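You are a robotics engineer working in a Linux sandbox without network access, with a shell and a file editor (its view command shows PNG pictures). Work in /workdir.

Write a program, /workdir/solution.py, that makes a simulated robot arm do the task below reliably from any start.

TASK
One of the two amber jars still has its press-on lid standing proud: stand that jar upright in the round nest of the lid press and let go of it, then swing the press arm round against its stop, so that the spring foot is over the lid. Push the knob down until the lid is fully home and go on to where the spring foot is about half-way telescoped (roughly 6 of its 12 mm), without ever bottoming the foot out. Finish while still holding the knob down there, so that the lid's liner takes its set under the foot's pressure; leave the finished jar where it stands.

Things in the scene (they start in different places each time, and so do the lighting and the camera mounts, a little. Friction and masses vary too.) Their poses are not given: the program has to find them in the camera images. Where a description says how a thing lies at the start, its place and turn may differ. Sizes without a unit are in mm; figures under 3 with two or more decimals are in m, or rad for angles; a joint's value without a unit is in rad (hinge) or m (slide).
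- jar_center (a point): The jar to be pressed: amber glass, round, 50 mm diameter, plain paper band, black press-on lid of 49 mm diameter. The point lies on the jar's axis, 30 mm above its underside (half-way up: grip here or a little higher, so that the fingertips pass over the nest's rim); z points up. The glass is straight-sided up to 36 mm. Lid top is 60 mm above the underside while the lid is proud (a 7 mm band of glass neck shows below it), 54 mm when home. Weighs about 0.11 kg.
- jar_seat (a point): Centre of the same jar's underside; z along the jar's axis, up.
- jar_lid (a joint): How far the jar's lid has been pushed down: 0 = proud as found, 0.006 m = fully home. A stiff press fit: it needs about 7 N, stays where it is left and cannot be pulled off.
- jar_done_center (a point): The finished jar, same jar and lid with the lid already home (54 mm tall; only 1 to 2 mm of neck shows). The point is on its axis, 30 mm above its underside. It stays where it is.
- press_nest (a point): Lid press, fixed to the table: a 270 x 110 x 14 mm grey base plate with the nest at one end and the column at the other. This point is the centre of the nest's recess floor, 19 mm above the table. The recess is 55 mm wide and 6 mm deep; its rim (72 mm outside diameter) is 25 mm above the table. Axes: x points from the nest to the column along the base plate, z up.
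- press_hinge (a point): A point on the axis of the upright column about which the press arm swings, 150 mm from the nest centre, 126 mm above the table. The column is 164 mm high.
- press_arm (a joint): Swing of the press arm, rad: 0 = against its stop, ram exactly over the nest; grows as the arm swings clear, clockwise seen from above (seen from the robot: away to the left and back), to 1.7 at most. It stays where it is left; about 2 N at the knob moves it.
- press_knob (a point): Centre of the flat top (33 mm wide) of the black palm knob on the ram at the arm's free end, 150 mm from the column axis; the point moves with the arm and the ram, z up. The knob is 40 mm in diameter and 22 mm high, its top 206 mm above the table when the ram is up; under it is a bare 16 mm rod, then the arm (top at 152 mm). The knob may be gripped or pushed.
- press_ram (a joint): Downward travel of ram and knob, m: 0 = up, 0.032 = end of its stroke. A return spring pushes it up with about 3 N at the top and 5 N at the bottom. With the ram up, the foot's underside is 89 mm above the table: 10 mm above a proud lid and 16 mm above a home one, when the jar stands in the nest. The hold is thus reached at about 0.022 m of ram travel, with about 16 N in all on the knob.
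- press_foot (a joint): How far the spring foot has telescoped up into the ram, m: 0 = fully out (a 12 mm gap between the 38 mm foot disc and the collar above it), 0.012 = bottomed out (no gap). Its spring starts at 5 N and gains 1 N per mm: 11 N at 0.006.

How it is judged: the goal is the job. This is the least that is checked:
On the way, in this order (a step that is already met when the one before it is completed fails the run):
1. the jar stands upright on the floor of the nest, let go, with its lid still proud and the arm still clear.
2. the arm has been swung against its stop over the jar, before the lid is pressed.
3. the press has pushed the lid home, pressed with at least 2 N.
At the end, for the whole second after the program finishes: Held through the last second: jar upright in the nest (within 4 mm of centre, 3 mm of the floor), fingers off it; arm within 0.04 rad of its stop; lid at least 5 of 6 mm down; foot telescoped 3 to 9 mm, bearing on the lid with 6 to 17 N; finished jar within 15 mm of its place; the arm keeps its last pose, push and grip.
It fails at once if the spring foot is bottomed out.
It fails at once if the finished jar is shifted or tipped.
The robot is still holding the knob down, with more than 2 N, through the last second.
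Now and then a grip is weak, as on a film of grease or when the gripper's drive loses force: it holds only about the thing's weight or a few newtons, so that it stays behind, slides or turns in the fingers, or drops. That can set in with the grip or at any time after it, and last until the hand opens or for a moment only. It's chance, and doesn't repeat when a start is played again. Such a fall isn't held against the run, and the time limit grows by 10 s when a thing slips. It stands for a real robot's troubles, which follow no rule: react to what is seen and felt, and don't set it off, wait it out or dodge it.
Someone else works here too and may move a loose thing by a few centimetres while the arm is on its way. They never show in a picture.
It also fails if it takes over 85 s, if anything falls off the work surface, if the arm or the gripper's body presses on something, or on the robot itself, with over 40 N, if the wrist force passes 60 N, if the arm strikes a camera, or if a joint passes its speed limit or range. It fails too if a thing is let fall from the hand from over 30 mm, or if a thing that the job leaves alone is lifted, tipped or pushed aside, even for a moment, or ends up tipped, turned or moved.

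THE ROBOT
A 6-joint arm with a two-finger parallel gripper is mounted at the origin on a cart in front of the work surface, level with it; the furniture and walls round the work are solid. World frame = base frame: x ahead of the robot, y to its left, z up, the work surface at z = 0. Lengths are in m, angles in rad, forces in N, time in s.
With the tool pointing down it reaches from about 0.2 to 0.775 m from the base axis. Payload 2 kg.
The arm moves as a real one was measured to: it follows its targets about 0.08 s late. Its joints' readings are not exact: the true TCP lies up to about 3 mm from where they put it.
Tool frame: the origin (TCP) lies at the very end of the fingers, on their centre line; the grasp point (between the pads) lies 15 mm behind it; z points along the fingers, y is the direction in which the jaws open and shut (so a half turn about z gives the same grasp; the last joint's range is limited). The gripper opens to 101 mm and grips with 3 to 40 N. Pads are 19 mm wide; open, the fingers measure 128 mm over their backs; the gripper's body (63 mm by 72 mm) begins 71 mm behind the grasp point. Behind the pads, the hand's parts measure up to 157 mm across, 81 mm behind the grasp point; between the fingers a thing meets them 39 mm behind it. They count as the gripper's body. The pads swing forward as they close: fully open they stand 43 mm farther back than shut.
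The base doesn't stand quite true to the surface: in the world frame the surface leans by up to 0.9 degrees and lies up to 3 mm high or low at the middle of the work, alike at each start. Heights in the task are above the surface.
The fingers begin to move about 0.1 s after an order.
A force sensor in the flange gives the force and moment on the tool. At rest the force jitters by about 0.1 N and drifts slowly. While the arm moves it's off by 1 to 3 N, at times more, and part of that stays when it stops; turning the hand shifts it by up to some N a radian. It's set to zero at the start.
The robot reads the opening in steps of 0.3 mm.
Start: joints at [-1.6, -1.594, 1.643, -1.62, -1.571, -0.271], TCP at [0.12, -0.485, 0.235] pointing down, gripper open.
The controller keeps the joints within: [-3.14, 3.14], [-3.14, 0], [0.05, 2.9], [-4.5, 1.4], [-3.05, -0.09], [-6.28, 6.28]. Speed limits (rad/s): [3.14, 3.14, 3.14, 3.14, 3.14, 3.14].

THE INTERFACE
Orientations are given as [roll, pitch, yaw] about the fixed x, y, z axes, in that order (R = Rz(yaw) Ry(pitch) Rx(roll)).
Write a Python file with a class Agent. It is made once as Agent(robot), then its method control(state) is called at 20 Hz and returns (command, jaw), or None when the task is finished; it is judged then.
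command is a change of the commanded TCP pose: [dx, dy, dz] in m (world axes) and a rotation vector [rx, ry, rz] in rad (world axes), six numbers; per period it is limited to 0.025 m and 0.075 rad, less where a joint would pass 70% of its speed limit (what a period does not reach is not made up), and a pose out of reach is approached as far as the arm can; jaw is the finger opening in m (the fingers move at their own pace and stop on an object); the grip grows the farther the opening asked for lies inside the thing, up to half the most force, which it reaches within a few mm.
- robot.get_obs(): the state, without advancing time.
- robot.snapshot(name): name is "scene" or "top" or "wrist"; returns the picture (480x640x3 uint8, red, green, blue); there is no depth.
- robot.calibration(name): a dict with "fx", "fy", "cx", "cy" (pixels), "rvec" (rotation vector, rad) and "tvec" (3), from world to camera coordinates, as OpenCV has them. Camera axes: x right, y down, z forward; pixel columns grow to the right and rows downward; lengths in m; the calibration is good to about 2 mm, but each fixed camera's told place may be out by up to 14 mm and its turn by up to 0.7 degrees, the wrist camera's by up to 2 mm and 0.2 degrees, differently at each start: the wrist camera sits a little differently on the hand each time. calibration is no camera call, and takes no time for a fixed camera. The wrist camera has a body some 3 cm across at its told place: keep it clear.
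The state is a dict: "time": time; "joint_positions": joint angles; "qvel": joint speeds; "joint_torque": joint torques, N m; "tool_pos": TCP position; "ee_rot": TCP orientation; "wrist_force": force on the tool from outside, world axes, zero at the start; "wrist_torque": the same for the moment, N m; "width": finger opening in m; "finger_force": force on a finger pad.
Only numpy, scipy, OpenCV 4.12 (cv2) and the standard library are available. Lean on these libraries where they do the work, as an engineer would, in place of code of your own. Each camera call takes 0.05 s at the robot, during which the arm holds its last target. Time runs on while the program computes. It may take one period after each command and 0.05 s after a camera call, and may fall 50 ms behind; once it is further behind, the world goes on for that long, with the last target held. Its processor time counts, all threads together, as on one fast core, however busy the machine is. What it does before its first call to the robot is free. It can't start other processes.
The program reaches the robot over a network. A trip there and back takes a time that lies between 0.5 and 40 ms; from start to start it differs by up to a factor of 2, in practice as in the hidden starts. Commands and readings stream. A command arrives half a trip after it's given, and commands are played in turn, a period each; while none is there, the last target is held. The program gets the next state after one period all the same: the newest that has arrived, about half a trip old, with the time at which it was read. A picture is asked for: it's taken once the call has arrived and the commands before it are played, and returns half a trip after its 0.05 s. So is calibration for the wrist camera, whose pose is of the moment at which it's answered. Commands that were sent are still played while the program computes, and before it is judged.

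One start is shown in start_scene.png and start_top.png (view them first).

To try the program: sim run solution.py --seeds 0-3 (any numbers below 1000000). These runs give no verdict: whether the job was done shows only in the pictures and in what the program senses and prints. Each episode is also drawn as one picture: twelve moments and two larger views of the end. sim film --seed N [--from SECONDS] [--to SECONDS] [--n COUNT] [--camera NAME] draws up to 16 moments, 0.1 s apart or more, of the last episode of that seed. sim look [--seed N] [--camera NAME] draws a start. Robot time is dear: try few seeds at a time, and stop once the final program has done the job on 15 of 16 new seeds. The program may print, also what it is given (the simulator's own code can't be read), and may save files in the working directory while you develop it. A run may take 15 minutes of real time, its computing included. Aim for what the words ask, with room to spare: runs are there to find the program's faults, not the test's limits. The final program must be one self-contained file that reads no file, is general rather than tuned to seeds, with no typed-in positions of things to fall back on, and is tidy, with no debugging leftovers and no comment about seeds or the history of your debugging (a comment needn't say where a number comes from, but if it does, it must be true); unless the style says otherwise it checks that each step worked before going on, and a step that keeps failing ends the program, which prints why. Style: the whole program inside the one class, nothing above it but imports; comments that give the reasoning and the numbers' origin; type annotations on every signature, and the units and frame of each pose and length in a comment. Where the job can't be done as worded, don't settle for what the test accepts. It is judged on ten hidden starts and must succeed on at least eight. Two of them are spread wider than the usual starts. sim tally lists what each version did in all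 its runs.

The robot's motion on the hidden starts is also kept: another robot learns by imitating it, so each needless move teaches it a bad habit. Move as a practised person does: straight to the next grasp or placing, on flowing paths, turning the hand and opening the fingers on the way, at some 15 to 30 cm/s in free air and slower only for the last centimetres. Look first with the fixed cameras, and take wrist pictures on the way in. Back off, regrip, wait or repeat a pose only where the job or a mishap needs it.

View /workdir/start_scene.png

View /workdir/start_top.png

```bash
cd /workdir; ls -la; sim --help; sim run --help; sim look --help; sim film --help; nproc; python3 -V
```

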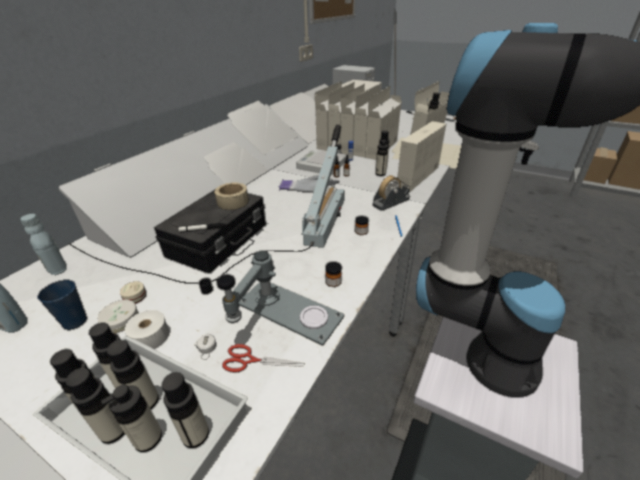

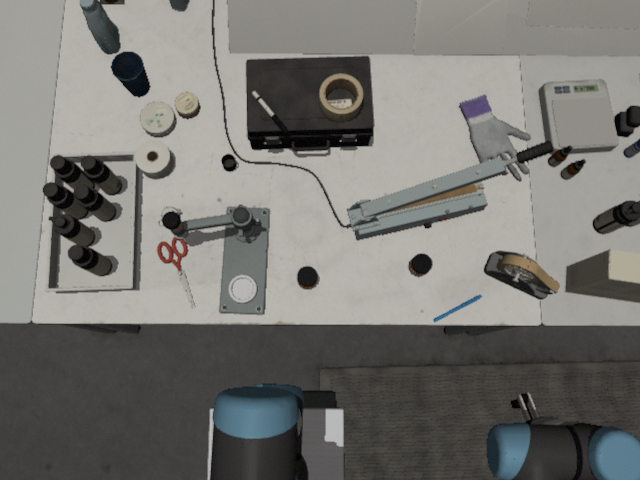

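```text
total 768
drwxr-xr-x  3 agent agent   4096 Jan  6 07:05 .
drwxr-xr-x 23 root  root    4096 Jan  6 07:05 ..
drwxr-xr-x  2 agent agent   4096 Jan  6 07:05 pics
-rw-r--r--  1 agent agent 367524 Jan  1  1970 start_scene.png
-rw-r--r--  1 agent agent 401691 Jan  1  1970 start_top.png
usage: sim [-h] {run,look,film,tally} ...

positional arguments:
  {run,look,film,tally}

options:
  -h, --help            show this help message and exit
usage: sim run [-h] [--seeds SEEDS] [--film] program

positional arguments:
  program

options:
  -h, --help     show this help message and exit
  --seeds SEEDS
  --film
usage: sim look [-h] [--seed SEED] [--camera CAMERA]

options:
  -h, --help       show this help message and exit
  --seed SEED
  --camera CAMERA
usage: sim film [-h] [--seed SEED] [--from START] [--to STOP] [--n N]
                [--camera CAMERA]

options:
  -h, --help       show this help message and exit
  --seed SEED
  --from START
  --to STOP
  --n N
  --camera CAMERA
4
Python 3.13.15
```

```bash
cd /workdir; for s in 0 1 2 3 4 5; do sim look --seed $s; done; sim look --seed 0 --camera wrist; sim look --seed 0 --camera top; ls pics; python3 -c "import cv2,scipy,numpy;print(cv2.__version__,scipy.__version__,numpy.__version__)"; pip list 2>/dev/null
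```

```text
picture: /workdir/pics/look_1.png
picture: /workdir/pics/look_2.png
picture: /workdir/pics/look_3.png
picture: /workdir/pics/look_4.png
picture: /workdir/pics/look_5.png
picture: /workdir/pics/look_6.png
picture: /workdir/pics/look_7.png
picture: /workdir/pics/look_8.png
look_1.png
look_2.png
look_3.png
look_4.png
look_5.png
look_6.png
look_7.png
look_8.png
4.12.0 1.16.1 2.3.5
```

View /workdir/pics/look_1.png

View /workdir/pics/look_7.png

View /workdir/pics/look_8.png

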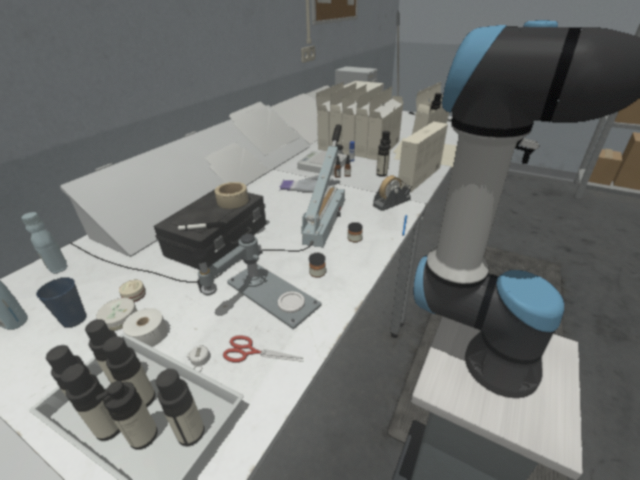

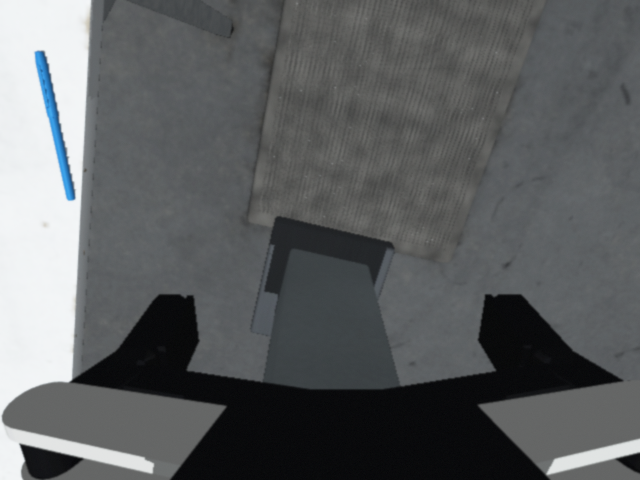

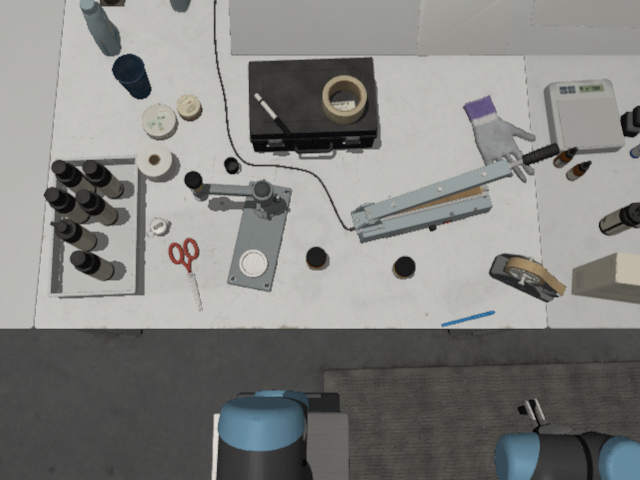

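```bash
cd /workdir; mkdir -p data; cat > probe0.py <<'E'
import numpy as np, cv2, pickle, os, time
class Agent:
    def __init__(s, robot):
        s.r=robot
        d={}
        for n in ("top","scene","wrist"):
            d[n]=(robot.snapshot(n), robot.calibration(n))
        d['obs']=robot.get_obs()
        k=len([f for f in os.listdir('/workdir/data') if f.startswith('s')])
        pickle.dump(d,open(f'/workdir/data/s{k}.pkl','wb'))
        print(k, d['obs'])
        for n in ("top","scene","wrist"): print(n,d[n][1])
    def control(s,st): return None
E
sim run probe0.py --seeds 0-1; ls data
```

```bash
cd /workdir; for s in 1 2 3 4 5 6 7 8 9 10 11 12; do sim look --seed $s --camera top; done; ls pics
```

```text
seed 0: ran (1.52 s)
  peaks (forces smoothed over 0.04 s; joint_speed as a share of its limit): {'wrist_N': 0.03, 'joint_speed': 0.0}
  printed:
    0 {'time': 0.2083, 'joint_positions': array([-1.600296, -1.5939  ,  1.6434  , -1.6203  , -1.5708  , -0.271296]), 'qvel': array([ 0.00033051, -0.00041766, -0.00070912,  0.00117446,  0.00039078,
            0.0004291 ]), 'joint_torque': array([ -0.18718863, -21.58402722, -22.54219283,  -2.40861678,
             0.02307544,   0.04488758]), 'tool_pos': array([ 0.11973246, -0.48544565,  0.23499387]), 'ee_rot': array([ 3.14158813e+00, -2.55450898e-06, -1.32900000e+00]), 'wrist_force': array([-0.01277591,  0.01666002,  0.05288533]), 'wrist_torque': array([-1.78796879e-05, -5.00428481e-03, -1.06216000e-02]), 'finger_force': 0.0, 'width': 0.10082}
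    top {'fx': 579.0455495663226, 'fy': 579.0455495663226, 'cx': 304.1665647074395, 'cy': 244.03235789028602, 'rvec': array([ 2.09774744, -2.11930148,  0.22551459]), 'tvec': array([-0.05161307,  0.55401721,  1.34141262])}
    scene {'fx': 353.75411648706796, 'fy': 353.75411648706796, 'cx': 319.4423154191589, 'cy': 235.57920478909983, 'rvec': array([ 0.63582452, -2.49591054,  1.29520367]), 'tvec': array([0.38979853, 0.28674235, 0.78540217])}
    wrist {'fx': 422.83158580328785, 'fy': 422.83158580328785, 'cx': 319.1422815063406, 'cy': 234.67381819024305, 'rvec': array([-0.36938426,  3.0247042 ,  0.56060663]), 'tvec': array([0.00595944, 0.39588457, 0.58828077])}
seed 1: ran (1.52 s)
  peaks (forces smoothed over 0.04 s; joint_speed as a share of its limit): {'wrist_N': 0.03, 'joint_speed': 0.0}
  printed:
    1 {'time': 0.2083, 'joint_positions': array([-1.600296, -1.5939  ,  1.6434  , -1.6203  , -1.5708  , -0.271296]), 'qvel': array([ 0.00121026,  0.0009692 , -0.00038836,  0.00055652,  0.00106815,
            0.00043226]), 'joint_torque': array([-1.84029502e-01, -2.15140205e+01, -2.24822710e+01, -2.34363724e+00,
           -3.07680340e-02, -8.79557746e-03]), 'tool_pos': array([ 0.11973246, -0.48544565,  0.23499387]), 'ee_rot': array([ 3.14158813e+00, -2.55450898e-06, -1.32900000e+00]), 'wrist_force': array([-0.12925653,  0.01910787, -0.06077505]), 'wrist_torque': array([0.01590112, 0.00199193, 0.00425883]), 'finger_force': 0.0, 'width': 0.10082}
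    top {'fx': 579.0455495663226, 'fy': 579.0455495663226, 'cx': 304.1665647074395, 'cy': 244.03235789028602, 'rvec': array([ 2.10053713, -2.14098432,  0.19949963]), 'tvec': array([-0.05374745,  0.51063941,  1.34542323])}
    scene {'fx': 353.75411648706796, 'fy': 353.75411648706796, 'cx': 319.4423154191589, 'cy': 235.57920478909983, 'rvec': array([ 0.70907649, -2.46728246,  1.28442343]), 'tvec': array([0.43358052, 0.29385227, 0.77408575])}
    wrist {'fx': 422.83158580328785, 'fy': 422.83158580328785, 'cx': 319.1422815063406, 'cy': 234.67381819024305, 'rvec': array([-0.36938426,  3.0247042 ,  0.56060663]), 'tvec': array([0.00596155, 0.39588475, 0.58828092])}
2 run
s0.pkl
s1.pkl
```

```text
picture: /workdir/pics/look_9.png
picture: /workdir/pics/look_10.png
picture: /workdir/pics/look_11.png
picture: /workdir/pics/look_12.png
picture: /workdir/pics/look_13.png
picture: /workdir/pics/look_14.png
picture: /workdir/pics/look_15.png
picture: /workdir/pics/look_16.png
picture: /workdir/pics/look_17.png
picture: /workdir/pics/look_18.png
picture: /workdir/pics/look_19.png
picture: /workdir/pics/look_20.png
look_1.png
look_10.png
look_11.png
look_12.png
look_13.png
look_14.png
look_15.png
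look_16.png
look_17.png
look_18.png
look_19.png
look_2.png
look_20.png
look_3.png
look_4.png
look_5.png
look_6.png
look_7.png
look_8.png
look_9.png
```

```bash
cd /workdir; cat > m.py <<'E'
import cv2,numpy as np,pickle
from scipy.spatial.transform import Rotation as R
ims=[cv2.imread(f'pics/look_{i}.png')[110:350,120:480] for i in range(9,21)]
cv2.imwrite('m.png',cv2.resize(np.vstack([np.hstack(ims[i:i+3]) for i in range(0,12,3)]),None,fx=1.5,fy=1.5,interpolation=cv2.INTER_CUBIC))
for k in (0,1):
    d=pickle.load(open(f'data/s{k}.pkl','rb'))
    for n in ('top','scene','wrist'):
        c=d[n][1];Rm=R.from_rotvec(c['rvec']).as_matrix();C=-Rm.T@c['tvec'];print(n,C,Rm[2])
    Rt=R.from_euler('xyz',d['obs']['ee_rot']).as_matrix()
    print(Rt.T@(C-d['obs']['tool_pos']),Rt.T@Rm.T, Rt)
d=pickle.load(open(f'data/s0.pkl','rb'))
a=cv2.resize(d['top'][0][160:310,170:440,::-1],None,fx=5,fy=5,interpolation=cv2.INTER_CUBIC)
b=cv2.resize(d['scene'][0][200:350,150:420,::-1],None,fx=5,fy=5,interpolation=cv2.INTER_CUBIC)
cv2.imwrite('z.png',np.vstack([a,b]))
E
python3 m.py
```

View /workdir/m.png

View /workdir/z.png

```text
top [ 0.25664862 -0.05634582  1.42826588] [ 2.11896103e-01 -6.62331101e-04 -9.77291974e-01]
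scene [0.0873076  0.60218292 0.69337851] [ 0.41630359 -0.70855249 -0.56977601]
wrist [ 0.14501017 -0.56198971  0.40739905] [-0.08535888  0.34795731 -0.93361639]
[ 0.08037046 -0.00621333 -0.17240501] [[ 1.08060838e-03 -9.33614957e-01 -3.58276351e-01]
 [ 9.99999018e-01  1.32853748e-03 -4.45843381e-04]
 [ 8.92229609e-04 -3.58275518e-01  9.33615476e-01]] [[ 2.39447082e-01 -9.70909416e-01 -3.77994959e-06]
 [-9.70909416e-01 -2.39447082e-01 -3.56326432e-06]
 [ 2.55450898e-06  4.52320189e-06 -1.00000000e+00]]
top [ 0.24659429 -0.06399644  1.41735697] [ 1.88626906e-01  3.73578997e-04 -9.82048752e-01]
scene [0.10696841 0.62291362 0.68853929] [ 0.44715112 -0.68900314 -0.57037755]
wrist [ 0.14501227 -0.56198942  0.40739913] [-0.08535888  0.34795731 -0.93361639]
[ 0.08037068 -0.00621544 -0.17240508] [[ 1.08060838e-03 -9.33614957e-01 -3.58276351e-01]
 [ 9.99999018e-01  1.32853748e-03 -4.45843381e-04]
 [ 8.92229609e-04 -3.58275518e-01  9.33615476e-01]] [[ 2.39447082e-01 -9.70909416e-01 -3.77994959e-06]
 [-9.70909416e-01 -2.39447082e-01 -3.56326432e-06]
 [ 2.55450898e-06  4.52320189e-06 -1.00000000e+00]]
```

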